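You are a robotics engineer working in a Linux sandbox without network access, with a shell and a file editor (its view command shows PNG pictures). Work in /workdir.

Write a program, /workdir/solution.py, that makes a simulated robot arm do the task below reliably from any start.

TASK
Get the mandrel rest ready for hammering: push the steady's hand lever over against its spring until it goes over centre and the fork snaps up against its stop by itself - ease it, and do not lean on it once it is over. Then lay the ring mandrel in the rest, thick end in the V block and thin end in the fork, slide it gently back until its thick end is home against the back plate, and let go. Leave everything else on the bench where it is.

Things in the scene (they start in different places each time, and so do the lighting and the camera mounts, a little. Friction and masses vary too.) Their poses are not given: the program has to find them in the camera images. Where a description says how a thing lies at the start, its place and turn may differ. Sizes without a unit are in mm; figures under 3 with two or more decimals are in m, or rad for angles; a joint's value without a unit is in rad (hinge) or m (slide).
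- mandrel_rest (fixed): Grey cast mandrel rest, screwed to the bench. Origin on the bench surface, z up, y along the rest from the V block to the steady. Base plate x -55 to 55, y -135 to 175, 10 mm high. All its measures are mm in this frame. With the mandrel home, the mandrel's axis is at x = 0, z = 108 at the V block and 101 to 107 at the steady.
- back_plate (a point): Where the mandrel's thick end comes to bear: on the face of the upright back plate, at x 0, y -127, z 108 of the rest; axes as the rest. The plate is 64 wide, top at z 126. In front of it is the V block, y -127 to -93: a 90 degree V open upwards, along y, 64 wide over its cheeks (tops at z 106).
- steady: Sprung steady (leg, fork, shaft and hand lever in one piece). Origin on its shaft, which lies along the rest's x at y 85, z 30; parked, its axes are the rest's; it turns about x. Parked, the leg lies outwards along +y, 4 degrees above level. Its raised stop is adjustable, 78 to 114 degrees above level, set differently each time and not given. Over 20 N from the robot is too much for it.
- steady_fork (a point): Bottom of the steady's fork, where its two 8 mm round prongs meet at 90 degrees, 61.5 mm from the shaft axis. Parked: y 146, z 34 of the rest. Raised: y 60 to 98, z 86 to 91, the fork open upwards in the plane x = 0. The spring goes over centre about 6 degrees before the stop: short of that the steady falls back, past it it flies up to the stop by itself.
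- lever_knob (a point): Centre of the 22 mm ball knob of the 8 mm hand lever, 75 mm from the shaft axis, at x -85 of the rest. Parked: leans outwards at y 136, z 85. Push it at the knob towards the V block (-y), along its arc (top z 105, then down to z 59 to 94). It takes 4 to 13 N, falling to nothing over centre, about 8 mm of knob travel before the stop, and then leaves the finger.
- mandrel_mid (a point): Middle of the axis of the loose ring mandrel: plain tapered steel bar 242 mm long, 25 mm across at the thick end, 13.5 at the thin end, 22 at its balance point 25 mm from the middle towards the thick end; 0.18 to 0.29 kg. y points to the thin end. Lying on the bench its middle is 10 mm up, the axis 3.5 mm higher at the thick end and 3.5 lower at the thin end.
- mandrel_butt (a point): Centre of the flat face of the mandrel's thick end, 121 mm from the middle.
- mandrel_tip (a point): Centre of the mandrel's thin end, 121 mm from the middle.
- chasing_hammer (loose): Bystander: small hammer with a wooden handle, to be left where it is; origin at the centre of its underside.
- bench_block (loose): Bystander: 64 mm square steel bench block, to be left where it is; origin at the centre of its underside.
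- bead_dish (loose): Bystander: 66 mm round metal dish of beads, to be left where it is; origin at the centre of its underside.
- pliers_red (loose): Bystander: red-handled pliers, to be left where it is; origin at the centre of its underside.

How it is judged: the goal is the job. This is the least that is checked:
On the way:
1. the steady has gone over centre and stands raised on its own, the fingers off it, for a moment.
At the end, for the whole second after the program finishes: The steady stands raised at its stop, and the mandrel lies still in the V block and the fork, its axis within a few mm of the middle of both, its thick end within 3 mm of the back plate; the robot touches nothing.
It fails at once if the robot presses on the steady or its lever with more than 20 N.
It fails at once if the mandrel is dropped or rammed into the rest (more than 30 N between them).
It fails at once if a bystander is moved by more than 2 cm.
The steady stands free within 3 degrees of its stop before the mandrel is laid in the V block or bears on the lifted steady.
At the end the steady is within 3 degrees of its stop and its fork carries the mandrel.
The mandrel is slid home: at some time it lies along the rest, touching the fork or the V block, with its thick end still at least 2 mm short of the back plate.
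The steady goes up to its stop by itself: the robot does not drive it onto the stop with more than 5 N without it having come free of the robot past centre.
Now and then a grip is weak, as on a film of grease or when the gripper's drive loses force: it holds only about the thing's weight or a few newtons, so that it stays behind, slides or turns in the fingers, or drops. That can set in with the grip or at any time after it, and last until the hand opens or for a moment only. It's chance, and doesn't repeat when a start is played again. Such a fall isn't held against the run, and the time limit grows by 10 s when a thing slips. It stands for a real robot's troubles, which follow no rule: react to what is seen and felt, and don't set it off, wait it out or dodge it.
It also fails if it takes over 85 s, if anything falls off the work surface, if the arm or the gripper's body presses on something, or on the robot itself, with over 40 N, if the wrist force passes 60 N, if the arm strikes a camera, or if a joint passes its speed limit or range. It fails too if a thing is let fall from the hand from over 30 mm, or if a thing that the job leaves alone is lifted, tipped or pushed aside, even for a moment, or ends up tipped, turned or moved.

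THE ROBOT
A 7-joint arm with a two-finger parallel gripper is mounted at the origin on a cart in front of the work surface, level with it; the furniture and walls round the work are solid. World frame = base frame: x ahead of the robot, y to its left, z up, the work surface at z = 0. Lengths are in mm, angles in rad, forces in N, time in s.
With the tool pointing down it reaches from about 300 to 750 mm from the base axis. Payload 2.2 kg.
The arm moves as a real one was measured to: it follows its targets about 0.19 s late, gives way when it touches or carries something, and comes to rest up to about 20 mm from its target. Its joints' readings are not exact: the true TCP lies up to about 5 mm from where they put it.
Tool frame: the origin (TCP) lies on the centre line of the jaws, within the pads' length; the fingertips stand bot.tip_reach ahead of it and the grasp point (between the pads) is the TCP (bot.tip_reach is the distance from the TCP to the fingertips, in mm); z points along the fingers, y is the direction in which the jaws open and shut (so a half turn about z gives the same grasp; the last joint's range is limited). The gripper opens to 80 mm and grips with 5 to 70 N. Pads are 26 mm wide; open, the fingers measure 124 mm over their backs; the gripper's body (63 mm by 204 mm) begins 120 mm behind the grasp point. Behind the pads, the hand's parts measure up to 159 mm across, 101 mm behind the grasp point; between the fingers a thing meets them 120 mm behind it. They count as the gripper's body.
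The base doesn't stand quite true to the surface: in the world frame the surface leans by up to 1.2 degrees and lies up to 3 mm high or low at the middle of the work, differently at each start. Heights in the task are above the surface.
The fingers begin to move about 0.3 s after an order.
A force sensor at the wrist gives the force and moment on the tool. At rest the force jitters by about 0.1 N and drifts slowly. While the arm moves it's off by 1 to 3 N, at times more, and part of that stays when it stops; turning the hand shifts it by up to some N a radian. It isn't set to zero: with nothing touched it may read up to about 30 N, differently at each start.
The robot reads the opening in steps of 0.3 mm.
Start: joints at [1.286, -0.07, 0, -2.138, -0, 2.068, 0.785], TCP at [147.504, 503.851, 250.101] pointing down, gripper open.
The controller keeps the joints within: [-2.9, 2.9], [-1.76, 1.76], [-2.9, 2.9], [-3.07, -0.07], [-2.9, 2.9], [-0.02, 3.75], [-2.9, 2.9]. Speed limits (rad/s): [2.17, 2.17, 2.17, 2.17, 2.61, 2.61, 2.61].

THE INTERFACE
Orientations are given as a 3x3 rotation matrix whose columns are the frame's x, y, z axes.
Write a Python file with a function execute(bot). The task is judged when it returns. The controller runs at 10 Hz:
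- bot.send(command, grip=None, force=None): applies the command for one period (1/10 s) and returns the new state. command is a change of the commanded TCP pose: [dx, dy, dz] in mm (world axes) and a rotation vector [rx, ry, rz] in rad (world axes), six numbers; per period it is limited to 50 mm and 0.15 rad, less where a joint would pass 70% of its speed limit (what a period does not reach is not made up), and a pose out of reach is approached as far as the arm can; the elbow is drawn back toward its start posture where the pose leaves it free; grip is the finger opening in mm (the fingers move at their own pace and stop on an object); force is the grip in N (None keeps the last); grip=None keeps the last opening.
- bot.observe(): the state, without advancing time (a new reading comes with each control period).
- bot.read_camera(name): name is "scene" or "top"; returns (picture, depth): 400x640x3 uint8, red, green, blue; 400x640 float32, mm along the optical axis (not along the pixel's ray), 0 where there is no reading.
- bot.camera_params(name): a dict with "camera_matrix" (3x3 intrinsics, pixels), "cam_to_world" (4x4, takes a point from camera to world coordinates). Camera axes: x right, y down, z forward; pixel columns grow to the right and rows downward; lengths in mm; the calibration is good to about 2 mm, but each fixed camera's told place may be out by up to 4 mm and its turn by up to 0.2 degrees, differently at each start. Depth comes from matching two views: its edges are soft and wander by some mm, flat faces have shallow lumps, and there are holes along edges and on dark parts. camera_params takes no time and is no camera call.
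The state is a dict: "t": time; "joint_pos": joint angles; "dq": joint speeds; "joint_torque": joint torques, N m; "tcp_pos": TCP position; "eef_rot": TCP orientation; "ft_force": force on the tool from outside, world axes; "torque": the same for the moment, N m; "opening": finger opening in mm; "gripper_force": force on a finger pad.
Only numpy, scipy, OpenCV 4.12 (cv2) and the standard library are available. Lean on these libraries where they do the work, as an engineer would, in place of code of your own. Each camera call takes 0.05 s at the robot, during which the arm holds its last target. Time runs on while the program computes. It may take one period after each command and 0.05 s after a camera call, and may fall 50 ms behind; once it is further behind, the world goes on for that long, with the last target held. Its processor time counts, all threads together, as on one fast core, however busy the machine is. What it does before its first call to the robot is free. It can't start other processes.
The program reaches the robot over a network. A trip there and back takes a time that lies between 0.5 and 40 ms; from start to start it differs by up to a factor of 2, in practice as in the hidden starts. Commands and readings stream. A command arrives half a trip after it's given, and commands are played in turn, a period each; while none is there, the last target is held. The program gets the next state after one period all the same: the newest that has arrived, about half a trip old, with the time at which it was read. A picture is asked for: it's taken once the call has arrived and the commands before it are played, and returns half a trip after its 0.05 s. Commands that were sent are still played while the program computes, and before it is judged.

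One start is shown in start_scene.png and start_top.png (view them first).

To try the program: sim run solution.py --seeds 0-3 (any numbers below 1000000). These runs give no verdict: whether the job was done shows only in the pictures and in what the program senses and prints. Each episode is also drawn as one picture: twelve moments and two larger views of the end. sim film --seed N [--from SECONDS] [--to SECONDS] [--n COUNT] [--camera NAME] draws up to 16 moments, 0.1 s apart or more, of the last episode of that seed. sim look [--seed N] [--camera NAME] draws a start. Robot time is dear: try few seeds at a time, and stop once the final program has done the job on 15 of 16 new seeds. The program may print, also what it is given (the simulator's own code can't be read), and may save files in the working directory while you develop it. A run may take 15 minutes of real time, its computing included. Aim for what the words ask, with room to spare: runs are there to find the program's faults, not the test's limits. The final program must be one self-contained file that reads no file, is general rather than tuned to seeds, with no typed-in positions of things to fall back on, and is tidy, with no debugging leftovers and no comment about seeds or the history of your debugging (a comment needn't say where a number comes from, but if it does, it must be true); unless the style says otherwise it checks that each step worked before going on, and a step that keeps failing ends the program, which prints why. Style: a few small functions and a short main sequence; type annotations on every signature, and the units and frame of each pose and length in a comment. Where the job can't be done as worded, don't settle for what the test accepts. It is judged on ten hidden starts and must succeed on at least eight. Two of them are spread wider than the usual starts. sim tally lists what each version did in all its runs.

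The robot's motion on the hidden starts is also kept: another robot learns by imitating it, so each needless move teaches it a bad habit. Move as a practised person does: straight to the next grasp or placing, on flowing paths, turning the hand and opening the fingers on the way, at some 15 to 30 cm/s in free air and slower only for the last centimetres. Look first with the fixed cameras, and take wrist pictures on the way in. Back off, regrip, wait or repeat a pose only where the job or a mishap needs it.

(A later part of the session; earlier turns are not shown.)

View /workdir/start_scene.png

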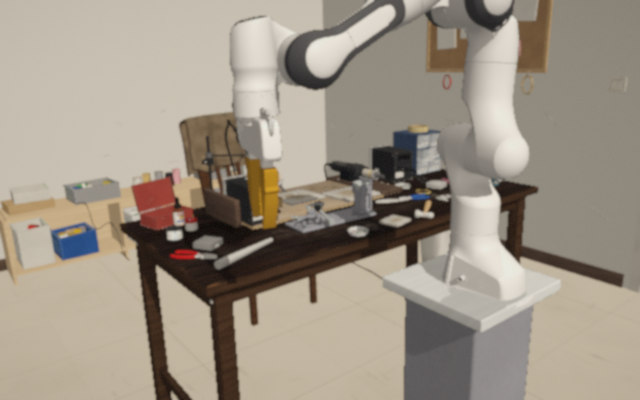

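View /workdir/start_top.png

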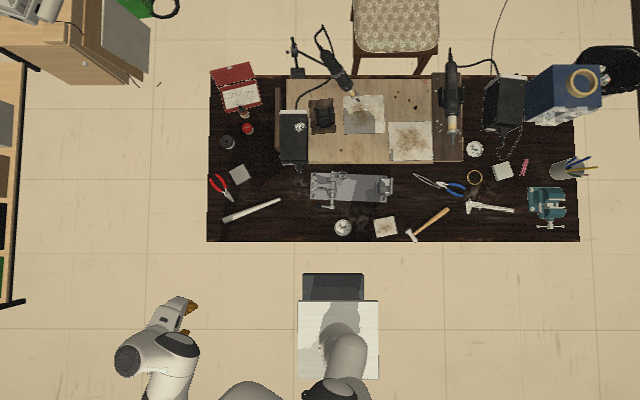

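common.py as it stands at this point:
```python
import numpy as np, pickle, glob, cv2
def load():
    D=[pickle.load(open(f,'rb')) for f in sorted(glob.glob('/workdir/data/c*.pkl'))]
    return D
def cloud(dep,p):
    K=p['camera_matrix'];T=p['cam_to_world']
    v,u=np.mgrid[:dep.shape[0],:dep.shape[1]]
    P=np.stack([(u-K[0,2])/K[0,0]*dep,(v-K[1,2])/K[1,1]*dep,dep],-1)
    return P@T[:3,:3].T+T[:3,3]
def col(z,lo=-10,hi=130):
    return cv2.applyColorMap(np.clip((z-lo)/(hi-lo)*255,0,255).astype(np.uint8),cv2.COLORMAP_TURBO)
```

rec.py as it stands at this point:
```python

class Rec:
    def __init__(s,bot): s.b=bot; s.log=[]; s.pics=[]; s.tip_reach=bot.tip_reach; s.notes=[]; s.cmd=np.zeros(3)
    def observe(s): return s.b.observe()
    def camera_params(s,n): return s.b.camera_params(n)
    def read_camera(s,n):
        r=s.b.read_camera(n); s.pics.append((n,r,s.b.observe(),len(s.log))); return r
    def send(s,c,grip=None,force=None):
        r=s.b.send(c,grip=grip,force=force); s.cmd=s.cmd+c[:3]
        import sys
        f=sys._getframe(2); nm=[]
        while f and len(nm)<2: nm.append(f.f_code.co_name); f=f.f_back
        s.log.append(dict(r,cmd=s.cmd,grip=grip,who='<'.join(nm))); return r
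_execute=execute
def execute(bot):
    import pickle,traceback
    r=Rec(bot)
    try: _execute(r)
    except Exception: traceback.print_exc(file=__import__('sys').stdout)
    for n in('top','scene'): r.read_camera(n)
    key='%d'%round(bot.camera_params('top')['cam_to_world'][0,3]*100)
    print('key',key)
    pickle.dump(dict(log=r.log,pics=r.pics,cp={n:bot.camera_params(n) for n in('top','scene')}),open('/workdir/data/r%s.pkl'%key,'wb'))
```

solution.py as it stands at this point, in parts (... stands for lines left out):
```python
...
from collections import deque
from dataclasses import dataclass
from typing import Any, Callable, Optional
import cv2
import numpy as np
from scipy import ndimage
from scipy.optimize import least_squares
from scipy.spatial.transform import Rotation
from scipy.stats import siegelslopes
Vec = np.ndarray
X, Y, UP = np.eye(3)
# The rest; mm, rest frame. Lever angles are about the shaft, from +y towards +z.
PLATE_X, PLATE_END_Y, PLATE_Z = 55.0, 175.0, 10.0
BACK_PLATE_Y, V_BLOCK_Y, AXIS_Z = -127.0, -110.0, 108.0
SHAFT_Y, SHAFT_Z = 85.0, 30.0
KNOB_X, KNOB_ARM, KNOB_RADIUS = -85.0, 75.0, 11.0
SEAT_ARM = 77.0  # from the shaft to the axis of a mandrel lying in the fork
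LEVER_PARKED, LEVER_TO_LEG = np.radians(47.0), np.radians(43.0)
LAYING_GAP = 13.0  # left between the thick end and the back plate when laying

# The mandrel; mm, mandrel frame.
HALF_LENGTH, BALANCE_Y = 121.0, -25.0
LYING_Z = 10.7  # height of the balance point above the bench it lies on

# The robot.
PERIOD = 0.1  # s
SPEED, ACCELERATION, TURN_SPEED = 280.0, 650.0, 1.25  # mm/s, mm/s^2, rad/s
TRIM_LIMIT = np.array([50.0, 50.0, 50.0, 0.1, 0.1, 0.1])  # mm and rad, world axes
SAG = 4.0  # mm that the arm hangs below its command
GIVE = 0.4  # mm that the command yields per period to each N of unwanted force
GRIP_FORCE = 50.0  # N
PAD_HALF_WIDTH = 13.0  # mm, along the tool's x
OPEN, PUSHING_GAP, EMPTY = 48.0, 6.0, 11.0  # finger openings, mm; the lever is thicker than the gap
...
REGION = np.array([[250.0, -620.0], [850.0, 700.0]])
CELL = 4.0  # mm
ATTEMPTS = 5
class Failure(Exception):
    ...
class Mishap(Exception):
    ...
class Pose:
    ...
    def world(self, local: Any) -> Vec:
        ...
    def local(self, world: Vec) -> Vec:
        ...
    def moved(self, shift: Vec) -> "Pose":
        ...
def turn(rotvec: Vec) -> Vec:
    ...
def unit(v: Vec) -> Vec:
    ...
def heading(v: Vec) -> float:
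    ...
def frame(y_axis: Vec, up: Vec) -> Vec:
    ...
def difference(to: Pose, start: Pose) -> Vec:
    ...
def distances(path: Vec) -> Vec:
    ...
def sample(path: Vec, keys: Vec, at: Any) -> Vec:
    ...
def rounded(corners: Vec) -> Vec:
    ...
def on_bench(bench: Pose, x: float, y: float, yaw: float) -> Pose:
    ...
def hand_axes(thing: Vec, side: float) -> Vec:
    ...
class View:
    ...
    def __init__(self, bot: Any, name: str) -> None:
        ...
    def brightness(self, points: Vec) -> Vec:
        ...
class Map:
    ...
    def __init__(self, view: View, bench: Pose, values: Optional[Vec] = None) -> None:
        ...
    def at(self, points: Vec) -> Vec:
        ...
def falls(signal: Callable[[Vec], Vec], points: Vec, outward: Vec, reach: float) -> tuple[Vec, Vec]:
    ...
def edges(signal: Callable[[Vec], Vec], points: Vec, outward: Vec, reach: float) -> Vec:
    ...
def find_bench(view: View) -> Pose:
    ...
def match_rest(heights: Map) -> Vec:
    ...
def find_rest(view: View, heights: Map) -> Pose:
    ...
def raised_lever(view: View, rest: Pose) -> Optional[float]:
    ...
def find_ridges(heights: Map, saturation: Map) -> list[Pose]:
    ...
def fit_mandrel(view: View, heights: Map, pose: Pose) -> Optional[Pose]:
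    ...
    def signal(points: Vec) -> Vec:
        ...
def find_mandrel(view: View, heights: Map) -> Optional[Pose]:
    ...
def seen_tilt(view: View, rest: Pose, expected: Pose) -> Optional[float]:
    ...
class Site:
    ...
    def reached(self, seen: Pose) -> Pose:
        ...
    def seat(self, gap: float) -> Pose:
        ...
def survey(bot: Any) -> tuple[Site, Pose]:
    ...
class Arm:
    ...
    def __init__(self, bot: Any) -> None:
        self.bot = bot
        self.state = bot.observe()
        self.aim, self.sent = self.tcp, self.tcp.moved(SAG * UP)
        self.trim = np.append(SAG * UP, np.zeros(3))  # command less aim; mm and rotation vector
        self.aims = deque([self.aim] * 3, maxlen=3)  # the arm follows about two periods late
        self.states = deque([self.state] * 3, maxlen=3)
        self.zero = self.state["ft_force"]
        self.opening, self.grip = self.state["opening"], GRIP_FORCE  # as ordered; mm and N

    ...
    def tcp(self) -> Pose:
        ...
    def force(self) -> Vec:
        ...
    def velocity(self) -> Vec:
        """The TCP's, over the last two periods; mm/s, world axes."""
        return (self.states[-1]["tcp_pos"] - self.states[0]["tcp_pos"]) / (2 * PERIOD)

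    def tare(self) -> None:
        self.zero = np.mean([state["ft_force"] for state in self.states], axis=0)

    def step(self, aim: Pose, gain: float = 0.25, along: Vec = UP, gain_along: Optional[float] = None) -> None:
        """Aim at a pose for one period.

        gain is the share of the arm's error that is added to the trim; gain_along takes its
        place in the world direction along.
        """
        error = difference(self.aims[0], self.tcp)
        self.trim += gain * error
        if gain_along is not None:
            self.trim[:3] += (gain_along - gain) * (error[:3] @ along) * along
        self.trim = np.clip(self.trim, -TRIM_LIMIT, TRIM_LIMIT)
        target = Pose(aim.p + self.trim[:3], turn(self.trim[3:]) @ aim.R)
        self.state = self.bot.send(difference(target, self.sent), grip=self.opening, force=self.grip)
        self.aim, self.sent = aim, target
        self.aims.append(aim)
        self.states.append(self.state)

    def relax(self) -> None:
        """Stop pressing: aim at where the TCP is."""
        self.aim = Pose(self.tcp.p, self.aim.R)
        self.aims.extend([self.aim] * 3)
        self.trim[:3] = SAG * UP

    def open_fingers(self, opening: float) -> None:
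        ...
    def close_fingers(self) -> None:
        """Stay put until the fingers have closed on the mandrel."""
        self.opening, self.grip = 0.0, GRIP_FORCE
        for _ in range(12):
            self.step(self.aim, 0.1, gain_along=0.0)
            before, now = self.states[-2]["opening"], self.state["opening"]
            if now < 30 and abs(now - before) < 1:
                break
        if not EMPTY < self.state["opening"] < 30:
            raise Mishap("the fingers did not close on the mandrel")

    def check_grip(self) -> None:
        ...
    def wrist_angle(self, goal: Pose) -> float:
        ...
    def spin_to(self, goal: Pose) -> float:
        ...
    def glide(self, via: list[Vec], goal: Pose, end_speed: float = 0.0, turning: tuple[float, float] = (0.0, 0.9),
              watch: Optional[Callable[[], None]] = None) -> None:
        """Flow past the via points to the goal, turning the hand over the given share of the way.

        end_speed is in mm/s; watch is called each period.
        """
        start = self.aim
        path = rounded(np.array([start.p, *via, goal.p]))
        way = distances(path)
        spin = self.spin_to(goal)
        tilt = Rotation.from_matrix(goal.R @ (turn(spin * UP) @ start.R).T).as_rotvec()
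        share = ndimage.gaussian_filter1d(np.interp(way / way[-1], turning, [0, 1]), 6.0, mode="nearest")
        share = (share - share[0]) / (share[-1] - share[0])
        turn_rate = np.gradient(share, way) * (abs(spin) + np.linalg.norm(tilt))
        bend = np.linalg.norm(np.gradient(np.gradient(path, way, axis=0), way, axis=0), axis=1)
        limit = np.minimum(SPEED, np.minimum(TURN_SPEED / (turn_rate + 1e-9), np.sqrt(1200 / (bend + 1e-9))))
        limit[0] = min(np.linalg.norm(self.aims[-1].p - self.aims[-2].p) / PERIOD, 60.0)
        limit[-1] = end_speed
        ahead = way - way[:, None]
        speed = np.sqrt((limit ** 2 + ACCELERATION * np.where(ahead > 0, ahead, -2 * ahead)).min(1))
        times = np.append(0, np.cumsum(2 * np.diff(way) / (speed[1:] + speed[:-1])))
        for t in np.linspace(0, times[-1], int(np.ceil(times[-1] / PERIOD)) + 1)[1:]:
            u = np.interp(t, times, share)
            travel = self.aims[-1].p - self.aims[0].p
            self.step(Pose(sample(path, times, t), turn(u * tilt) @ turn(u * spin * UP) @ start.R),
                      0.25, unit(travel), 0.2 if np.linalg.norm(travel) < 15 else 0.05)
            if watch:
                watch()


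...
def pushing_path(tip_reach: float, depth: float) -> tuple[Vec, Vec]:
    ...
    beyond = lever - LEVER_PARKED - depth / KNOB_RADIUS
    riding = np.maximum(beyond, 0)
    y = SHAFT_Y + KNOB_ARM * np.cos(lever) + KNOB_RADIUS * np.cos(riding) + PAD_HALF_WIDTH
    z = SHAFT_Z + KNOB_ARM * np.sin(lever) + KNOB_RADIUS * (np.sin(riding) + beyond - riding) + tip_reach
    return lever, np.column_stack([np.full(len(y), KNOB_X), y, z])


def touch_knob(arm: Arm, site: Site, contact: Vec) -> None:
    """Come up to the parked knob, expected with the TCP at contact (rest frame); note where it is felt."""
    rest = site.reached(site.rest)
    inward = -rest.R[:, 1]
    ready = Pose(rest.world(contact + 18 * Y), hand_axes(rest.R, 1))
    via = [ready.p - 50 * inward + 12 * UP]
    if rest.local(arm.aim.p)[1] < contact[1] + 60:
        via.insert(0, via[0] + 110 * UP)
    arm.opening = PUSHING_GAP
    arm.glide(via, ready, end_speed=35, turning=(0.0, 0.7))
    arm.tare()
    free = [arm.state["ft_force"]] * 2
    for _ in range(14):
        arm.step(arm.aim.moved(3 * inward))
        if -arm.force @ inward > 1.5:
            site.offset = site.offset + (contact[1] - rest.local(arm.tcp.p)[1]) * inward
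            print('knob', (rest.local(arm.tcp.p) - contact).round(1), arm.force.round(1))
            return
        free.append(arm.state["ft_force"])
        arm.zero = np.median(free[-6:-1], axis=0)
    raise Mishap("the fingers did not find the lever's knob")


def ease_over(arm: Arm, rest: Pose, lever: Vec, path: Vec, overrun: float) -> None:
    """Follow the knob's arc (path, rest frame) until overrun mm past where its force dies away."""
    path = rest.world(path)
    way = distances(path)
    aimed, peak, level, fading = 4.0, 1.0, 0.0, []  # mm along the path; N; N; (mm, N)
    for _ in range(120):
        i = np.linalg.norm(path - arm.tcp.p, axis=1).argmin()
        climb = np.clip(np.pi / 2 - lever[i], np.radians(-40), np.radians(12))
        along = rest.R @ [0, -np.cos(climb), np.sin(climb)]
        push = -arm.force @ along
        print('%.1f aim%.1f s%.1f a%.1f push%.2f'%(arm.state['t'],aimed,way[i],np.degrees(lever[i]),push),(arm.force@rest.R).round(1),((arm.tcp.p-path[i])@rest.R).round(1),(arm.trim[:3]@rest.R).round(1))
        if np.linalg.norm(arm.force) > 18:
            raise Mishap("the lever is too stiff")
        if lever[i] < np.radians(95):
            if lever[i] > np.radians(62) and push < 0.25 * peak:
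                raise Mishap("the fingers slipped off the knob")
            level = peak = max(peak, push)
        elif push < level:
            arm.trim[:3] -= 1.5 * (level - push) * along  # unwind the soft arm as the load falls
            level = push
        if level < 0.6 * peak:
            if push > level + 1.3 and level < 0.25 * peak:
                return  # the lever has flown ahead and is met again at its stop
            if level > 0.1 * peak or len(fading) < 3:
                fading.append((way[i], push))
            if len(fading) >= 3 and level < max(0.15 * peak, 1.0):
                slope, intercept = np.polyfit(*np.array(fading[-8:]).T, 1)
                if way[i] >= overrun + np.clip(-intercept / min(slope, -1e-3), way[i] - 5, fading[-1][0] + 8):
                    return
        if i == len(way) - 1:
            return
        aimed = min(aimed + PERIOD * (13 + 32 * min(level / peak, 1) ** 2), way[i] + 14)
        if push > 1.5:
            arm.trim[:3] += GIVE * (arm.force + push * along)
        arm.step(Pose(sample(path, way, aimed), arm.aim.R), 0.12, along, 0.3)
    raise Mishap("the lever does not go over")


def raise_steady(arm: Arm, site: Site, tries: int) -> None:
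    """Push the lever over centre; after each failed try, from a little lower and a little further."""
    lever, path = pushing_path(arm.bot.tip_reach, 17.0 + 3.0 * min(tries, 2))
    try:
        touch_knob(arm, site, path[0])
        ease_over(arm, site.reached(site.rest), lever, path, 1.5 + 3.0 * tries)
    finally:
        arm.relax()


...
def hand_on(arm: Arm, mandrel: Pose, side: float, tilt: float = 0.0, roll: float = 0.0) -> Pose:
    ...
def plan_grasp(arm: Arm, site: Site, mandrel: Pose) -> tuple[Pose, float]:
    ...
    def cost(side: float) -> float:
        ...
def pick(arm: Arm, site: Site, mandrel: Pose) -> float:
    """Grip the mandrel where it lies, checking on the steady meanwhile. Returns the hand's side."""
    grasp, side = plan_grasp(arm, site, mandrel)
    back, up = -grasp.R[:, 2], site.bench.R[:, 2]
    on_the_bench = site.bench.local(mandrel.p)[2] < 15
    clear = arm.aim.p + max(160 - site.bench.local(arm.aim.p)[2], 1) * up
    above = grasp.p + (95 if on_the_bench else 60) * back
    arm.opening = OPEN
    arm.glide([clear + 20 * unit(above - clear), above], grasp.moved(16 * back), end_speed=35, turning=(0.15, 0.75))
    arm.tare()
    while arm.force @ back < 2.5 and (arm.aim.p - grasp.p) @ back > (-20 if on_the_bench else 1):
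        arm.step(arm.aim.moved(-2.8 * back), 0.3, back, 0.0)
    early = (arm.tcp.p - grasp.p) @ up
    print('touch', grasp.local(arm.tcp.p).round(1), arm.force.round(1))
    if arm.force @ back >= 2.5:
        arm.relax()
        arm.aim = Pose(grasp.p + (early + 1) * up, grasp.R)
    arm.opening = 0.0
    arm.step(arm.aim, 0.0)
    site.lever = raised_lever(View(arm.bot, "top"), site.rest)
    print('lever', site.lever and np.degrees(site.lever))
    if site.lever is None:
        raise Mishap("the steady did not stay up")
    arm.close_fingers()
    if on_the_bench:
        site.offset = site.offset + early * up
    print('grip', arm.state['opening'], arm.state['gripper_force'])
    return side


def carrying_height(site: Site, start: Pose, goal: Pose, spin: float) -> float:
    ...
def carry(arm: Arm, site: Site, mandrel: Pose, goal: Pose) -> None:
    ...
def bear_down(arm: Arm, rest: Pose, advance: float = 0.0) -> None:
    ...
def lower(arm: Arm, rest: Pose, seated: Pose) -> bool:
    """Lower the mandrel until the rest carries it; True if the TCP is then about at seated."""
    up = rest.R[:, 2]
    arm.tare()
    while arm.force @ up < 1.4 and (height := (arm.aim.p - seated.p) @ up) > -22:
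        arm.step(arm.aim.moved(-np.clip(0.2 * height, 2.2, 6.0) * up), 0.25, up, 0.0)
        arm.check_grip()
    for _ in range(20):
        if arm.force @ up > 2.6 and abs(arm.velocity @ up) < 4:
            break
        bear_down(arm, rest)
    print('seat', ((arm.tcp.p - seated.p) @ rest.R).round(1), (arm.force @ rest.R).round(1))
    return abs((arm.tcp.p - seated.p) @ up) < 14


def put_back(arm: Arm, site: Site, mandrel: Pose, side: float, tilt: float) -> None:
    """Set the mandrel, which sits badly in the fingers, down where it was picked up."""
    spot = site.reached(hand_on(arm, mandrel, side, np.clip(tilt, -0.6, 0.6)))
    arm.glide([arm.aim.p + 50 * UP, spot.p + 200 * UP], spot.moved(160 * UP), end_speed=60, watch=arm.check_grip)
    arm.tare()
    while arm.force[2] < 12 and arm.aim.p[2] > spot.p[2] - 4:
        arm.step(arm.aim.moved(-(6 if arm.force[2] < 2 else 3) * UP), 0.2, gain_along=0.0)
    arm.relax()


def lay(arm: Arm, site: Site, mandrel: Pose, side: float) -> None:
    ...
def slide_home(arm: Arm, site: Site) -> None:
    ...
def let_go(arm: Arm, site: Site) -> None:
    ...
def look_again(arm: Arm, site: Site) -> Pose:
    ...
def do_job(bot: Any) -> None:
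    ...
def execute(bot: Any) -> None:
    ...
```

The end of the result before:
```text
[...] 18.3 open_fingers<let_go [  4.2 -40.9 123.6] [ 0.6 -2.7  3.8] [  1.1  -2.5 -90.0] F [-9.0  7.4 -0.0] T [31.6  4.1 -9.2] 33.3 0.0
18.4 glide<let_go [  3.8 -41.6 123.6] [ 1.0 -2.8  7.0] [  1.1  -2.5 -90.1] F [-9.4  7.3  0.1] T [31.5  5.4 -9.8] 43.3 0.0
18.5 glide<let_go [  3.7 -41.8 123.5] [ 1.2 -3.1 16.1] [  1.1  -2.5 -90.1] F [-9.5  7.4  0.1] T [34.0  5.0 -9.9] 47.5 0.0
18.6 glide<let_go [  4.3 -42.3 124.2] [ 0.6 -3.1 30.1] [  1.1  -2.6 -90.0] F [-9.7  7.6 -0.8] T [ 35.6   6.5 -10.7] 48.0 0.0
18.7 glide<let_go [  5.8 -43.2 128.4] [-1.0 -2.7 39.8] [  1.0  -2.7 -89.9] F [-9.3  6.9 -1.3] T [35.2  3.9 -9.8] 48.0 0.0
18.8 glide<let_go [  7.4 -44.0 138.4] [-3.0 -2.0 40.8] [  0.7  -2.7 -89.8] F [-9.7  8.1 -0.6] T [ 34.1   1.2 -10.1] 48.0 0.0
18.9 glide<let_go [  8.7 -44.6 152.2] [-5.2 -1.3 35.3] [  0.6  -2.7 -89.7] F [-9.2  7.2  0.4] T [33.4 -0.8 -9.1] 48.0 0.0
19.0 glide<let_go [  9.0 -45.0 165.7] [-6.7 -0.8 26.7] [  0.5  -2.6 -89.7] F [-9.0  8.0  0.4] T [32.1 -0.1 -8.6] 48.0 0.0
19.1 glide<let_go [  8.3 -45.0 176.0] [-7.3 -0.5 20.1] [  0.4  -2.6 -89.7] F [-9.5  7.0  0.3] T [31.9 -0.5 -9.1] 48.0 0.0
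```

```bash
cd /workdir; cat > idn.py <<'E'
from common import *
from scipy.spatial.transform import Rotation as Ro
np.set_printoptions(suppress=True,precision=3,linewidth=200)
DH=[(0,333,0),(0,0,-1),(0,316,1),(82.5,0,1),(-82.5,384,-1),(0,0,1),(88,0,1)]
def fk(q):
    p=np.zeros(3);R=np.eye(3);Z=[];O=[]
    for (a,d,al),t in zip(DH,q):
        p=p+a*R[:,0];R=R@Ro.from_rotvec([al*np.pi/2,0,0]).as_matrix()@Ro.from_rotvec([0,0,t]).as_matrix();p=p+d*R[:,2];Z.append(R[:,2]);O.append(p)
    return p,R,np.array(Z),np.array(O)
def jac(q,tcp):
    p,R,Z,O=fk(q);return np.vstack([np.cross(Z,tcp-O).T,Z.T])
if __name__=='__main__':
  log,pics,cp=pickle.load(open('data/e1.pkl','rb'))
  s=log[0][2];p,R,_,_=fk(s['joint_pos']);print(R.T@(s['tcp_pos']-p),R.T@s['eef_rot'])
  Q=[];C=[];V=[];T=[]
  for p,R,s in log:
    J=jac(s['joint_pos'],s['tcp_pos']);e=np.r_[p-s['tcp_pos'],Ro.from_matrix(R@s['eef_rot'].T).as_rotvec()]
    Jm=J.copy();Jm[:,2]=0
    Q.append(s['joint_pos']);C.append(s['joint_pos']+np.linalg.pinv(Jm)@e);V.append(s['dq']);T.append(s['t'])
  Q,C,V,T=map(np.array,(Q,C,V,T));print('q3',Q[:,2].min(),Q[:,2].max())
  for j in range(7):
    k=np.arange(3,len(Q));k=k[(abs(V[k,j])>.006)&~((T[k]>16.8)&(T[k]<19.6))]
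    if len(k)<8:continue
    # q[k] = w0 c[k]+w1 c[k-1]+w2 q[k-1]+w3 q[k-2] + b sign + c
    A=np.c_[V[k,j],np.sign(V[k,j]),np.ones(len(k)),(V[k,j]-V[k-1,j])*10,(C[k,j]-C[k-1,j])]
    y=C[k,j]-Q[k,j];w=np.linalg.lstsq(A,y,rcond=None)[0];print(j,len(k),w*[1,1000,1000,1,1],(y-A@w).std()*1000)
E
python3 idn.py
```

```text
[ -0.   -0.  293.3] [[ 0.707  0.707 -0.   ]
 [-0.707  0.707 -0.   ]
 [-0.     0.     1.   ]]
q3 -0.32947070629843167 -9.14178924163381e-06
0 136 [ 0.115 -7.592  3.858  0.015  2.152] 7.7644905858478
1 75 [  0.161  14.905 -16.331   0.014   0.544] 10.157144215566062
2 124 [ 0. -0.  0. -0. -0.] 1.1118801781815381e-13
3 66 [ 0.169 10.361 -1.951 -0.002  0.989] 12.643696034316438
4 70 [-0.029 30.078  4.646  0.001  0.455] 6.566064168869556
5 70 [  0.062  22.151 -12.133   0.002   1.363] 4.522171504188414
6 102 [ 0.111 24.123 -0.328 -0.002  0.963] 5.596278365925393
```

```bash
cd /workdir; python3 - <<'E'
s=open('solution.py').read()
def rep(a,b,n=1):
    global s
    assert s.count(a)>=1,a
    s=s.replace(a,b)
rep('''        self.aim, self.sent = self.tcp, self.tcp.moved(SAG * UP)
''','''        self.aim = self.tcp
''')
rep('''        self.aims = deque([self.aim] * 3, maxlen=3)  # the arm follows about two periods late
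''','''        self.sent = deque([self.tcp.moved(SAG * UP)] * 3, maxlen=3)  # the arm follows two periods late
        self.stride = np.zeros(3)  # the aim's last move; mm, world axes
''')
rep('gain: float = 0.25, along','gain: float = 0.5, along')
rep('''        gain is the share of the arm's error that is added to the trim; gain_along takes its
        place in the world direction along.
        """
        error = difference(self.aims[0], self.tcp)
''','''        gain is how fast the trim follows the arm's shortfall from its commands; gain_along takes
        its place in the world direction along.
        """
        error = difference(self.sent[0], self.tcp) - self.trim
''')
rep('''difference(target, self.sent), grip=self.opening, force=self.grip)
        self.aim, self.sent = aim, target
        self.aims.append(aim)
''','''difference(target, self.sent[-1]), grip=self.opening, force=GRIP_FORCE)
        self.aim, self.stride = aim, aim.p - self.aim.p
        self.sent.append(target)
''')
rep('''self.opening, self.grip = self.state["opening"], GRIP_FORCE  # as ordered; mm and N''','''self.opening = self.state["opening"]  # as ordered; mm''')
rep('self.opening, self.grip = 0.0, GRIP_FORCE','self.opening = 0.0')
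rep('''        self.aims.extend([self.aim] * 3)
        self.trim[:3] = SAG * UP
''','''        self.trim[:3] = SAG * UP
        self.sent[0] = self.sent[1] = Pose(self.aim.p + SAG * UP, self.sent[-1].R)
''')
rep('np.linalg.norm(self.aims[-1].p - self.aims[-2].p)','np.linalg.norm(self.stride)')
rep('''            travel = self.aims[-1].p - self.aims[0].p
''','')
rep('0.25, unit(travel), 0.2 if np.linalg.norm(travel) < 15 else 0.05)','0.5, unit(self.stride), 0.35 if np.linalg.norm(self.stride) < 7 else 0.06)')
rep('self.step(self.aim, 0.1, gain_along=0.0)','self.step(self.aim, 0.2, gain_along=0.0)')
rep('arm.aim.R), 0.12, along, 0.3)','arm.aim.R), 0.16, along, 0.6)')
rep('* up), 0.25, up, 0.0)','* up), 0.5, up, 0.0)')
rep('* UP), 0.2, gain_along=0.0)','* UP), 0.3, gain_along=0.0)')
rep('''            if level > 0.1 * peak or len(fading) < 3:
                fading.append((way[i], push))
            if len(fading) >= 3 and level < max(0.15 * peak, 1.0):
                slope, intercept = np.polyfit(*np.array(fading[-8:]).T, 1)
                if way[i] >= overrun + np.clip(-intercept / min(slope, -1e-3), way[i] - 5, fading[-1][0] + 8):
                    return
''','''            if not fading or 0.25 < fading[-1][1] > push + 0.1:
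                fading.append((way[i], push))
            if level < max(0.15 * peak, 1.0) and way[i] >= over_centre(fading) + overrun:
                return
''')
rep('def ease_over(','''def over_centre(fading: list[tuple[float, float]]) -> float:
    """Where along the path (mm) the lever's force comes to nothing, from its falling (mm, N) readings."""
    way, force = np.array(fading[-4:]).T
    slope = max((force[0] - force[-1]) / max(way[-1] - way[0], 1.0), 0.08)
    return way[-1] + np.clip(force[-1] / slope, -3, 6)


def ease_over(''')
rep('''    arm.glide([clear + 20 * unit(above - clear), above], grasp.moved(16 * back), end_speed=35, turning=(0.15, 0.75))
    arm.tare()
    while arm.force @ back < 2.5 and (arm.aim.p - grasp.p) @ back > (-20 if on_the_bench else 1):
        arm.step(arm.aim.moved(-2.8 * back), 0.3, back, 0.0)
''','''    arm.glide([clear + 20 * unit(above - clear), above], grasp.moved(30 * back), end_speed=55, turning=(0.15, 0.75))
    arm.tare()
    while arm.force @ back < 2.5 and (height := (arm.aim.p - grasp.p) @ back) > (-20 if on_the_bench else 1):
        print(grasp.local(arm.tcp.p).round(1))
        off_centre = abs(grasp.local(arm.tcp.p)[1]) > 4
        arm.step(arm.aim.moved(-(1.5 if off_centre else np.clip(0.25 * height, 2.4, 5.5)) * back), 0.5, back, 0.0)
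''')
rep('''        arm.relax()
        arm.aim = Pose(grasp.p + (early + 1) * up, grasp.R)
''','''        arm.aim = grasp.moved((early + 2) * up)
        arm.trim[2] = SAG
''')
rep("        print('%.1f aim","        if level < 0.6 * peak and peak > 2: print('%.1f aim")
open('solution.py','w').write(s)
E
cat solution.py rec.py > dev.py; sim run dev.py --seeds 4-9 | tee o.txt
```

```text
seed 4: ran (21.95 s, 0.08 s of it while the program computed)
  peaks (forces smoothed over 0.04 s; joint_speed as a share of its limit): {'wrist_N': 9.07, 'joint_speed': 0.42}
  printed:
    knob [-0.9 -0.5  1.6] [ 0.8  3.  -1.1]
    6.2 aim92.6 s90.9 a114.3 push3.46 [0.8 3.7 0.3] [-0.1 -0.7  2.9] [ -8.6 -16.5   9. ]
    6.3 aim94.7 s93.0 a116.0 push2.61 [ 1.5  3.2 -0.7] [-0.2 -1.   2.9] [ -8.3 -15.6   8.6]
    6.4 aim96.5 s94.8 a117.5 push2.61 [ 1.8  3.4 -0.9] [-0.3 -1.   3. ] [ -7.9 -14.3   8.1]
    6.5 aim98.3 s96.2 a118.6 push2.67 [ 1.7  3.2 -0.3] [-0.5 -1.2  3. ] [ -7.3 -13.7   7.2]
    6.6 aim100.1 s97.6 a119.8 push2.33 [1.4 2.6 0.1] [-0.8 -1.3  3. ] [ -6.8 -13.3   6.5]
    6.7 aim101.8 s99.4 a121.2 push2.45 [1.1 2.7 0.3] [-1.2 -1.4  3. ] [ -6.4 -12.5   6.2]
    6.8 aim103.5 s101.5 a122.9 push2.07 [1.1 2.3 0.3] [-1.7 -1.6  3. ] [ -6.  -12.1   5.7]
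    6.9 aim105.1 s103.9 a124.9 push1.96 [0.6 1.8 0.8] [-2.4 -1.6  3.1] [ -5.5 -11.3   5.4]
    7.0 aim106.7 s106.3 a126.9 push1.23 [0.1 1.1 0.6] [-3.2 -1.6  3.2] [ -5.1 -10.5   5.3]
    7.1 aim108.1 s108.4 a128.6 push0.74 [0.3 0.7 0.3] [-4.  -1.8  3.3] [-4.7 -9.3  5.6]
    7.2 aim109.5 s109.8 a129.8 push0.66 [-0.1  0.5  0.4] [-4.6 -2.2  3.2] [-4.2 -8.4  5.8]
    7.3 aim110.8 s110.8 a130.7 push0.79 [0.1 0.7 0.5] [-4.7 -2.2  3.2] [-3.6 -7.7  5.7]
    7.4 aim112.1 s111.8 a131.5 push0.25 [-0.4  0.2  0.1] [-4.6 -2.   3.2] [-3.  -6.9  5.7]
    7.5 aim113.4 s112.5 a132.1 push0.14 [-0.3  0.   0.2] [-4.5 -2.2  3. ] [-2.4 -6.1  5.7]
    7.6 aim114.7 s113.5 a132.9 push0.14 [-0.5  0.1  0.1] [-4.4 -2.2  2.9] [-1.9 -5.6  5.5]
    7.7 aim116.0 s114.5 a133.8 push-0.13 [-0.1 -0.2  0. ] [-4.  -2.1  3. ] [-1.4 -5.2  5.3]
    [ -1.2  -1.3 -49.1]
    [ -1.5  -0.4 -36.9]
    [ -2.4   0.4 -28.6]
    [ -3.    1.3 -23.2]
    [ -2.7   2.3 -19.2]
    [ -1.8   3.1 -15.6]
    [ -0.8   3.5 -12.3]
    [-0.3  3.7 -9.6]
    [-0.4  3.7 -7.3]
    touch [-0.6  3.8 -5.6] [-2.6 -1.   4.9]
    lever 140.7252400972872
    grip 18.48 50.092686150746886
    height 165.0 [  0. 138. 546. 556.]
    tilt [3.  0.6] 26.22 6
    seat [4.4 2.2 7.2] [ 0.5 -0.5  2.6]
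    home 19.0 [-2.5  8.   6.8] 18.48
    tilt [-3.  -3.6] 15.67 6
    done: the steady is up and the mandrel is home
    key 49161
seed 5: ran (20.73 s, 0.08 s of it while the program computed)
  peaks (forces smoothed over 0.04 s; joint_speed as a share of its limit): {'wrist_N': 9.05, 'joint_speed': 0.44}
  printed:
    knob [-0.8  0.4  1.2] [ 1.   2.8 -1.6]
    6.1 aim99.0 s94.5 a117.2 push3.70 [ 3.6  5.7 -3.1] [-0.3 -1.2  3. ] [ -6.7 -15.5   6.7]
    6.2 aim101.3 s96.6 a118.9 push3.42 [ 3.6  5.6 -3. ] [-0.5 -1.1  3.2] [ -5.7 -15.    4.9]
    6.3 aim103.4 s98.0 a120.1 push3.67 [ 3.   5.1 -1.5] [-0.4 -1.2  3. ] [ -4.7 -14.5   3.2]
    6.4 aim105.5 s100.1 a121.8 push3.74 [ 2.6  4.9 -0.8] [-0.4 -1.3  2.8] [ -3.9 -14.2   2. ]
    6.5 aim107.6 s102.9 a124.1 push2.87 [ 2.3  3.8 -0.5] [-0.3 -1.5  2.6] [ -3.3 -14.    0.9]
    6.6 aim109.4 s106.3 a126.9 push2.68 [2.2 3.2 0.2] [-0.2 -1.5  2.4] [ -2.7 -13.1   0.3]
    6.7 aim111.2 s110.1 a130.1 push1.57 [1.4 1.9 0.2] [-0.2 -1.4  2.3] [ -2.1 -12.2   0.1]
    6.8 aim112.7 s113.2 a132.7 push0.79 [ 1.5  1.6 -0.6] [-0.2 -1.6  2. ] [ -1.8 -10.8   0.5]
    6.9 aim114.1 s115.9 a134.9 push0.73 [ 0.6  1.3 -0.4] [-0.8 -1.6  1.8] [-1.9 -9.5  1.3]
    7.0 aim115.4 s118.3 a137.0 push0.25 [ 0.3  0.3 -0. ] [-1.9 -1.5  2. ] [-1.8 -8.4  1.8]
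    7.1 aim116.7 s119.6 a138.1 push-0.16 [-0.1 -0.1 -0.1] [-3.  -1.7  1.9] [-1.5 -6.7  2.8]
    7.2 aim118.0 s120.3 a138.7 push-0.06 [-0.1 -0.1 -0. ] [-3.3 -1.5  1.9] [-1.1 -5.1  3.7]
    7.3 aim119.3 s119.9 a138.4 push0.10 [-0.3 -0.   0.2] [-3.  -1.4  1.6] [-0.7 -4.5  3.9]
    7.4 aim120.6 s119.6 a138.1 push0.15 [-0.1  0.   0.2] [-2.6 -1.1  1.3] [-0.4 -3.9  4. ]
    7.5 aim121.9 s119.6 a138.1 push0.29 [-0.2  0.2  0.2] [-2.3 -1.1  1.1] [-0.1 -3.6  4. ]
    7.6 aim123.2 s120.3 a138.7 push0.13 [-0.   0.2 -0. ] [-2.  -1.2  1.1] [ 0.2 -3.6  3.8]
    7.7 aim124.5 s121.6 a139.8 push0.17 [-0.3  0.2  0. ] [-1.9 -1.2  1.4] [ 0.4 -3.6  3.6]
    [ -2.7   1.  -47.7]
    [ -1.2   1.6 -36.5]
    [ -0.2   1.9 -28.5]
    [  1.    1.9 -23.2]
    [  2.2   1.7 -19. ]
    [  3.    1.3 -15.3]
    [  3.3   1.1 -12. ]
    [ 3.3  1.1 -9.1]
    touch [ 3.4  1.2 -7.6] [-2.6 -1.2  5.7]
    lever 146.6634018469288
    grip 18.48 50.138234766345704
    height 165.0 [  0. 136. 485. 495.]
    tilt [0.  1.3] 28.48 12
    seat [3.1 1.8 3.3] [-0.6 -0.5  4.2]
    home 19.1 [-1.   8.5  4.3] 18.48
    tilt [0.  0.5] 19.78 12
    done: the steady is up and the mandrel is home
    key 44950
seed 6: ran (20.86 s, 0.08 s of it while the program computed)
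  peaks (forces smoothed over 0.04 s; joint_speed as a share of its limit): {'wrist_N': 8.68, 'joint_speed': 0.39}
  printed:
    knob [ 2.4 -0.9 -3.5] [ 0.6  2.5 -2.7]
    6.6 aim108.0 s104.6 a125.5 push2.15 [ 2.7  3.6 -1.3] [ 2.   0.  -0.2] [  1.5 -14.9   1.8]
    6.7 aim109.7 s107.7 a128.1 push2.23 [ 3.3  3.6 -0.9] [ 2.1  0.  -0.2] [  1.9 -14.    1.5]
    6.8 aim111.5 s110.1 a130.1 push1.63 [ 3.3  2.8 -0.8] [ 2.1  0.1 -0.2] [  2.6 -13.2   1.1]
    6.9 aim113.0 s112.2 a131.8 push1.83 [ 3.   2.8 -0.5] [ 2.1  0.3 -0.1] [  3.2 -12.1   1.4]
    7.0 aim114.5 s113.5 a132.9 push1.52 [ 2.1  2.3 -0.4] [ 2.1  0.1 -0.3] [  3.6 -11.4   1.3]
    7.1 aim116.0 s115.2 a134.4 push1.09 [ 2.1  1.7 -0.4] [ 2.1  0.3 -0.1] [  3.8 -10.8   1.3]
    7.2 aim117.4 s116.6 a135.5 push0.79 [ 1.8  1.6 -0.7] [ 2.1  0.1 -0.2] [  3.4 -10.1   2. ]
    7.3 aim118.8 s118.3 a137.0 push0.67 [ 1.5  1.2 -0.4] [ 2.   0.1 -0.1] [ 3.1 -9.7  2.5]
    7.4 aim120.1 s119.9 a138.4 push0.20 [ 0.5  0.5 -0.3] [ 1.5 -0.2  0.3] [ 2.9 -9.4  2.7]
    7.5 aim121.4 s122.3 a140.4 push-0.64 [ 0.  -0.6 -0.3] [ 1.  -1.1  1.3] [ 2.7 -8.5  3.4]
    7.6 aim122.8 s124.0 a141.8 push-0.68 [ 0.1 -0.6 -0.3] [ 0.7 -2.2  2.3] [ 2.6 -7.   4.3]
    [ -1.1   0.9 -49. ]
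    [ -0.4   1.4 -36.9]
    [ -0.1   2.6 -28.4]
    [  0.7   3.4 -23. ]
    [  1.9   3.6 -19. ]
    [  3.1   3.3 -15.5]
    [  3.8   3.  -12.3]
    [ 4.1  2.8 -9.6]
    [ 3.7  2.7 -7.1]
    [ 2.7  2.5 -4.7]
    [ 1.5  2.3 -2.4]
    touch [ 1.4  2.2 -0.9] [-1.6 -1.6  5.6]
    lever 141.6055846988045
    grip 18.216000000000005 50.42751015873364
    height 165.0 [  0. 143. 592. 602.]
    tilt [ 0.  -0.1] 26.25 6
    seat [2.3 1.3 0.2] [-0.7  0.5  4.8]
    home 13.4 [0.8 7.7 2.9] 18.216000000000005
    tilt [0.  0.2] 20.84 0
    done: the steady is up and the mandrel is home
    key 47799
seed 7: ran (20.45 s, 0.08 s of it while the program computed)
  peaks (forces smoothed over 0.04 s; joint_speed as a share of its limit): {'wrist_N': 8.99, 'joint_speed': 0.43}
  printed:
    knob [ 1.3 -0.9 -1.8] [ 1.   2.9 -2.1]
    6.0 aim95.7 s89.8 a113.5 push3.89 [ 4.2  5.5 -2.9] [ 1.6 -0.8  3.3] [ -6.5 -15.    6.1]
    6.1 aim98.1 s91.6 a114.9 push3.74 [ 4.4  5.4 -2.7] [ 1.3 -1.1  3.2] [ -5.5 -15.1   4.3]
    6.2 aim100.5 s94.1 a116.9 push3.91 [ 4.   5.  -1.2] [ 1.3 -0.9  3.1] [ -4.5 -14.9   2.7]
    6.3 aim102.9 s96.9 a119.2 push3.73 [ 3.5  4.5 -0.4] [ 1.4 -1.2  2.8] [ -3.7 -14.8   1.5]
    6.4 aim105.4 s100.8 a122.3 push3.15 [3.5 3.7 0. ] [ 1.5 -1.2  2.7] [ -3.  -14.6   0.6]
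    6.5 aim107.5 s104.9 a125.8 push2.31 [ 2.9  3.  -0.2] [ 1.4 -1.2  2.6] [ -2.3 -13.5   0.3]
    6.6 aim109.2 s108.7 a128.9 push1.77 [2.8 1.7 0.7] [ 0.9 -1.5  2.3] [ -1.8 -12.1   0.3]
    6.7 aim110.8 s112.5 a132.1 push0.33 [0.1 0.3 0.1] [-0.  -1.5  2.3] [ -1.2 -10.9   0.7]
    6.8 aim112.1 s115.5 a134.7 push-0.18 [ 0.1 -0.2 -0. ] [-1.  -1.6  2.2] [-1.4 -9.   1.9]
    6.9 aim113.4 s117.2 a136.1 push-0.39 [-0.3 -0.6  0.2] [-1.8 -1.8  2. ] [-1.3 -7.2  2.8]
    [ -2.3  -1.1 -49.9]
    [ -0.9  -0.  -37.7]
    [ -0.2   0.6 -29.2]
    [  0.3   1.5 -23.6]
    [  0.7   2.3 -19.5]
    [  1.    2.9 -15.9]
    [  1.2   3.  -12.7]
    [ 1.2  3.1 -9.9]
    [ 1.1  3.1 -7.5]
    [ 0.9  3.1 -5.3]
    [ 0.7  3.1 -3.1]
    touch [ 0.6  3.  -0.9] [-0.7 -1.1  4.1]
    lever 143.0343690580566
    grip 18.48 50.430559656408604
    height 165.0 [  0. 143. 494. 504.]
    tilt [3.  0.7] 26.29 -6
    seat [2.3 1.5 2.8] [-0.2  0.3  3.4]
    home 15.8 [-1.3  8.   5.6] 18.48
    tilt [6.  3.4] 22.93 -12
    done: the steady is up and the mandrel is home
    key 46213
seed 8: ran (19.67 s, 0.11 s of it while the program computed)
  peaks (forces smoothed over 0.04 s; joint_speed as a share of its limit): {'wrist_N': 8.29, 'joint_speed': 0.32}
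  printed:
    knob [ 4.  -1.8 -2.7] [-0.8  3.5  0.6]
    6.7 aim99.9 s97.3 a119.5 push2.76 [ 2.7  3.4 -0.4] [ 4.2  0.2 -0.5] [  1.  -14.3   3.2]
    6.8 aim101.8 s100.1 a121.8 push2.36 [ 2.6  3.1 -0.6] [ 4.2  0.2 -0.5] [  1.2 -13.6   3. ]
    6.9 aim103.6 s102.5 a123.8 push1.77 [ 2.6  2.5 -0.6] [ 4.2  0.3 -0.5] [  1.3 -12.6   3. ]
    7.0 aim105.2 s104.3 a125.2 push1.76 [ 2.5  2.4 -0.4] [ 4.2  0.2 -0.6] [  1.5 -11.4   3.3]
    7.1 aim106.7 s105.6 a126.4 push1.35 [ 2.5  2.3 -0.9] [ 4.2  0.1 -0.6] [  1.6 -10.9   3.2]
    7.2 aim108.2 s107.0 a127.5 push1.40 [ 2.5  2.  -0.4] [ 4.1  0.3 -0.5] [  0.9 -10.5   3.8]
    7.3 aim109.6 s108.4 a128.6 push0.47 [ 2.7  1.6 -1.3] [ 3.9  0.4 -0.4] [  0.3 -10.1   4.2]
    7.4 aim111.0 s109.8 a129.8 push0.29 [ 1.7  1.2 -1. ] [ 3.4  0.3 -0.2] [-0.1 -9.5  4.7]
    7.5 aim112.3 s111.5 a131.2 push0.85 [ 0.7  1.3 -0.2] [ 2.8 -0.1  0.2] [-0.5 -9.4  4.8]
    7.6 aim113.6 s114.2 a133.5 push0.42 [0.1 0.3 0.3] [ 1.9 -0.8  1.2] [-0.8 -8.9  5.1]
    [ -0.2  -1.8 -48.4]
    [ -0.4  -0.4 -37. ]
    [ -1.  -0. -29.]
    [ -1.8   0.  -23.5]
    [ -2.3   0.2 -19.3]
    [ -2.5   0.4 -15.5]
    [ -2.4   0.5 -12.1]
    [-2.3  0.6 -9.3]
    [-2.3  0.4 -6.9]
    touch [-2.3  0.5 -5.8] [-2.  -1.4  6.3]
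    lever 140.50142278429576
    grip 18.48 49.98018400510103
    height 165.0 [  0. 138. 440. 450.]
    tilt [0.  0.8] 23.73 12
    seat [3.9 1.3 5. ] [ 0.1 -0.1  3. ]
    home 15.8 [-1.7  7.5  5.4] 18.48
    tilt [0.  0.4] 21.78 12
    done: the steady is up and the mandrel is home
    key 45774
seed 9: ran (20.76 s, 0.09 s of it while the program computed)
  peaks (forces smoothed over 0.04 s; joint_speed as a share of its limit): {'wrist_N': 8.17, 'joint_speed': 0.5}
  printed:
    knob [ 4.  -2.2 -3.5] [-0.4  3.6  0.7]
    6.8 aim117.3 s115.2 a134.4 push2.16 [1.4 2.8 0. ] [ 0.3 -0.7  0.8] [  2.9 -14.6   0.2]
    6.8 aim119.1 s118.3 a137.0 push2.00 [1.4 2.4 0.3] [ 0.  -0.9  0.8] [  3.2 -12.9   0.9]
    7.0 aim120.7 s120.6 a139.0 push1.50 [1.1 1.7 0.3] [ 0.  -0.8  0.7] [  3.6 -12.2   0.9]
    7.0 aim122.2 s122.3 a140.4 push1.39 [0.7 1.6 0.2] [ 0.1 -0.8  0.7] [  3.8 -11.2   1.3]
    7.2 aim123.7 s123.7 a141.5 push0.72 [ 0.6  1.  -0.1] [ 0.2 -0.8  0.7] [  3.7 -10.3   2. ]
    7.2 aim125.0 s125.0 a142.7 push0.62 [ 0.3  1.2 -0.5] [ 0.3 -0.7  0.9] [ 3.7 -9.5  2.6]
    7.3 aim126.4 s125.7 a143.3 push0.79 [ 0.2  1.1 -0.1] [ 0.4 -1.   0.8] [ 3.7 -9.1  2.7]
    7.5 aim127.7 s126.7 a144.1 push0.80 [-0.   1.1 -0.1] [ 0.5 -1.   0.9] [ 3.6 -8.6  3. ]
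    7.5 aim129.1 s127.7 a145.0 push0.60 [-0.3  1.1 -0.4] [ 0.6 -1.2  0.9] [ 3.5 -8.1  3.2]
    7.7 aim130.4 s129.1 a146.1 push-0.10 [-0.3  0.1 -0.2] [ 0.8 -1.4  1.1] [ 3.5 -7.8  3.3]
    7.8 aim131.7 s130.8 a147.6 push-0.04 [-0.1 -0.1  0.1] [ 1.5 -2.1  1.8] [ 3.4 -6.9  3.7]
    [ -0.9  -0.2 -49.4]
    [  0.5  -0.5 -38.1]
    [  0.9   0.  -30.1]
    [  1.1   0.7 -24.6]
    [  1.5   1.2 -20.3]
    [  1.8   1.4 -16.5]
    [  2.    1.4 -13.1]
    [  2.1   1.3 -10.3]
    [ 2.1  1.3 -7.9]
    [ 2.   1.4 -5.8]
    [ 1.9  1.5 -3.6]
    [ 1.7  1.6 -1.3]
    touch [1.6 1.7 1. ] [-0.6 -0.5  4.8]
    lever 151.68165855920296
    grip 18.48 50.20790917362319
    height 165.0 [  0. 145. 475. 485.]
    tilt [ 0.  -0.2] 25.99 -6
    seat [0.2 0.1 3.7] [-1.2  0.2  4.4]
    home 17.0 [-1.6  7.6  6.3] 18.48
    tilt [ 0.  -1.5] 20.79 -12
    done: the steady is up and the mandrel is home
    key 46443
seed 4 drawn, picture: /workdir/pics/film_25_4.png
seed 5 drawn, picture: /workdir/pics/film_25_5.png
seed 6 drawn, picture: /workdir/pics/film_25_6.png
seed 7 drawn, picture: /workdir/pics/film_25_7.png
seed 8 drawn, picture: /workdir/pics/film_25_8.png
seed 9 drawn, picture: /workdir/pics/film_25_9.png
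6 run
```

```bash
cd /workdir; python3 - <<'E'
s=open('solution.py').read()
import re
s=s.replace("        print(grasp.local(arm.tcp.p).round(1))\n","")
s=re.sub(r"        if level < 0.6 \* peak and peak > 2: print.*\n","",s)
s=s.replace("LAYING_GAP = 13.0","LAYING_GAP = 12.0").replace("return abs((arm.tcp.p - seated.p) @ up) < 14","return -12 < (arm.tcp.p - seated.p) @ up < 15")
open('solution.py','w').write(s)
E
cat > rec.py <<'E'

FAULT=globals().get('FAULT')
class Rec:
    def __init__(s,bot): s.b=bot; s.log=[]; s.pics=[]; s.tip_reach=bot.tip_reach; s.cmd=np.zeros(3); s.n={}
    def observe(s): return s.b.observe()
    def camera_params(s,n): return s.b.camera_params(n)
    def read_camera(s,n):
        r=s.b.read_camera(n); s.pics.append((n,r,s.b.observe(),len(s.log))); return r
    def send(s,c,grip=None,force=None):
        import sys
        f=sys._getframe(2); nm=[]
        while f and len(nm)<2: nm.append(f.f_code.co_name); f=f.f_back
        who='<'.join(nm); s.n[who]=s.n.get(who,0)+1
        if FAULT and who==FAULT[0] and FAULT[1]<=s.n[who]<FAULT[2] and grip==0: grip,force=FAULT[3:5]
        r=s.b.send(c,grip=grip,force=force); s.cmd=s.cmd+c[:3]
        s.log.append(dict(r,cmd=s.cmd,grip=grip,who=who)); return r
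_execute=execute;_survey=survey;_init=Arm.__init__;G={}
def survey(bot):
    s,m=_survey(bot);G['site']=s
    if FAULT and len(FAULT)>5: m=m.moved(FAULT[5]*m.R[:,1])
    return s,m
def _i(self,bot): _init(self,bot);G['arm']=self
Arm.__init__=_i
def execute(bot):
    import pickle,traceback,sys
    r=Rec(bot)
    try:
        _execute(r);print('t_end',r.log[-1]['t'])
        P=[np.linalg.norm(s['ft_force']-[q for q in r.log if 'touch_knob' in q['who'][:10]][0]['ft_force']) for s in r.log if s['who'].startswith('ease')]
        print('lever peak %.1f last %.1f'%(max(P),P[-1]))
        if globals().get('VERIFY'):
            m=look_again(G['arm'],G['site']);R=G['site'].rest
            print('final butt',R.local(m.world([0,-121,0])).round(1),'tip',R.local(m.world([0,121,0])).round(1),'lever',G['site'].lever and np.degrees(G['site'].lever))
    except Exception: traceback.print_exc(file=sys.stdout)
    finally:
        key='%d'%round(bot.camera_params('top')['cam_to_world'][0,3]*100)
        print('key',key)
        pickle.dump(dict(log=r.log,pics=r.pics,cp={n:bot.camera_params(n) for n in('top','scene')}),open('/workdir/data/r%s.pkl'%key,'wb'))
E
cat > inj.sh <<'E'
(cat solution.py; echo "VERIFY=1;FAULT=$2"; cat rec.py) > dev$1.py; sim run dev$1.py --seeds $1
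E
sh inj.sh 10 "('glide<carry',1,4,30,5)"; sh inj.sh 11 "('glide<carry',26,29,30,5)"; sh inj.sh 12 "('glide<carry',3,25,0,5,14)";  sh inj.sh 13 "('bear_down<slide_home',1,22,25,5)"
```

```text
seed 10: ran (28.72 s, 0.18 s of it while the program computed)
  peaks (forces smoothed over 0.04 s; joint_speed as a share of its limit): {'wrist_N': 6.92, 'joint_speed': 0.45}
  printed:
    knob [-1.  -1.5  1.8] [ 1.6  2.4 -1.2]
    touch [ 1.3  2.  -5.4] [-2.1 -1.8  6.1]
    lever 140.5699468168527
    grip 18.48 50.08098371952656
    height 165.0 [  0. 139. 505. 515.]
    11.6 s: the mandrel slipped out of the fingers
    touch [0.7 0.8 0.1] [-1.4 -1.3  6.6]
    lever 142.59660439018188
    grip 18.48 50.07674123839365
    height 165.0 [  0. 139. 504. 514.]
    tilt [0. 1.] 27.75 6
    seat [2.8 2.4 5.3] [0.3 0.5 2.8]
    home 17.8 [-0.9  7.6  3.1] 18.48
    tilt [3.  0.6] 19.62 6
    done: the steady is up and the mandrel is home
    t_end 25.1333
    lever peak 7.0 last 0.3
    final butt [  -0.7 -127.2  109.3] tip [  3.  114.7 103.6] lever 139.3812096400323
    key 48088
seed 10 drawn, picture: /workdir/pics/film_26_10.png
1 run
seed 11: ran (40.23 s, 0.87 s of it while the program computed)
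  peaks (forces smoothed over 0.04 s; joint_speed as a share of its limit): {'wrist_N': 6.81, 'joint_speed': 0.48}
  printed:
    knob [ 3.4 -1.2 -3.7] [ 1.2  3.4 -2.1]
    touch [ 0.4  2.4 -1.2] [-0.8 -0.7  4.6]
    lever 146.46846145289777
    grip 18.216000000000005 49.878563341044355
    height 165.0 [  0. 143. 472. 482.]
    15.2 s: the mandrel slipped out of the fingers
    touch [ 0.6 -3.2 -8.7] [-0.5 -0.2  0. ]
    lever None
    20.1 s: the steady did not stay up
    touch [-0.8 -3.1 -9.3] [-0.4  0.3  0.5]
    lever None
    25.5 s: the steady did not stay up
    touch [-0.6 -3.1 -9.6] [-0.7  0.7  0.2]
    lever None
    30.7 s: the steady did not stay up
    touch [-0.6 -3.1 -9.6] [-0.1  0.1  0.4]
    lever None
    35.9 s: the steady did not stay up
    giving up: still not done after 5 attempts
    t_end 35.9167
    lever peak 7.2 last 0.7
    final butt [-92.3 -94.7  12.2] tip [-60.2 141.9  51.8] lever 148.92677589081558
    key 44012
seed 11 drawn, picture: /workdir/pics/film_27_11.png
1 run
seed 12: ran (39.33 s, 0.71 s of it while the program computed)
  peaks (forces smoothed over 0.04 s; joint_speed as a share of its limit): {'wrist_N': 8.38, 'joint_speed': 0.43}
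  printed:
    knob [-2.5 -1.7  2.2] [ 0.5  2.7 -0.5]
    touch [ 1.6  3.2 -3.3] [-0.7 -0.5  4.3]
    lever 124.11589178928506
    grip 17.424000000000003 50.37494504324172
    height 165.0 [  0. 141. 454. 464.]
    tilt [6.  6.7] 28.73 6
    tilt [6.  5.9] 26.79 0
    tilt [ 0.  -0.1] 25.64 0
    seat [-1.5 -1.4 18.6] [ 0.3 -0.2  3.1]
    tilt [-9.  -8.3] 21.5 -12
    21.0 s: the mandrel sat badly in the fingers
    touch [-0.7  0.1  0.3] [-0.7 -0.4  3. ]
    lever 123.75997921609557
    grip 18.48 49.98832355980994
    height 165.0 [  0. 141. 438. 448.]
    tilt [3.  2.8] 26.76 6
    seat [2.5 0.9 2.4] [0.5 0.4 2.7]
    home 14.5 [0.1 7.7 2.6] 18.48
    tilt [ 0.  -0.3] 19.95 0
    done: the steady is up and the mandrel is home
    t_end 34.275
    lever peak 7.2 last 0.4
    final butt [  -1.  -137.5  108.5] tip [  4.  104.4 103. ] lever 123.8028715715569
    key 43583
seed 12 drawn, picture: /workdir/pics/film_28_12.png
1 run
seed 13: ran (29.62 s, 0.51 s of it while the program computed)
  peaks (forces smoothed over 0.04 s; joint_speed as a share of its limit): {'wrist_N': 7.59, 'joint_speed': 0.42}
  printed:
    knob [ 1.2 -2.8 -1. ] [ 1.   2.2 -2. ]
    touch [-0.8  1.7  8. ] [-1.6 -1.4  5.5]
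    lever 143.63959505540737
    grip 17.952 50.42176862262352
    height 165.0 [  0. 152. 588. 604.]
    tilt [0.  0.4] 21.91 -6
    seat [2.7 1.2 0.6] [-0.1  0.8  4.8]
    the fingers slid on the mandrel; taking a new grip
    home 16.8 [-0.1  7.6  3.9] 16.368000000000002
    tilt [-3.  -3.4] 17.62 -6
    done: the steady is up and the mandrel is home
    t_end 25.0667
    lever peak 7.4 last 1.4
    final butt [ 1.000e-01 -1.647e+02  1.116e+02] tip [  2.3  77.2 102.6] lever 144.9548229612849
    key 48908
seed 13 drawn, picture: /workdir/pics/film_29_13.png
1 run
```

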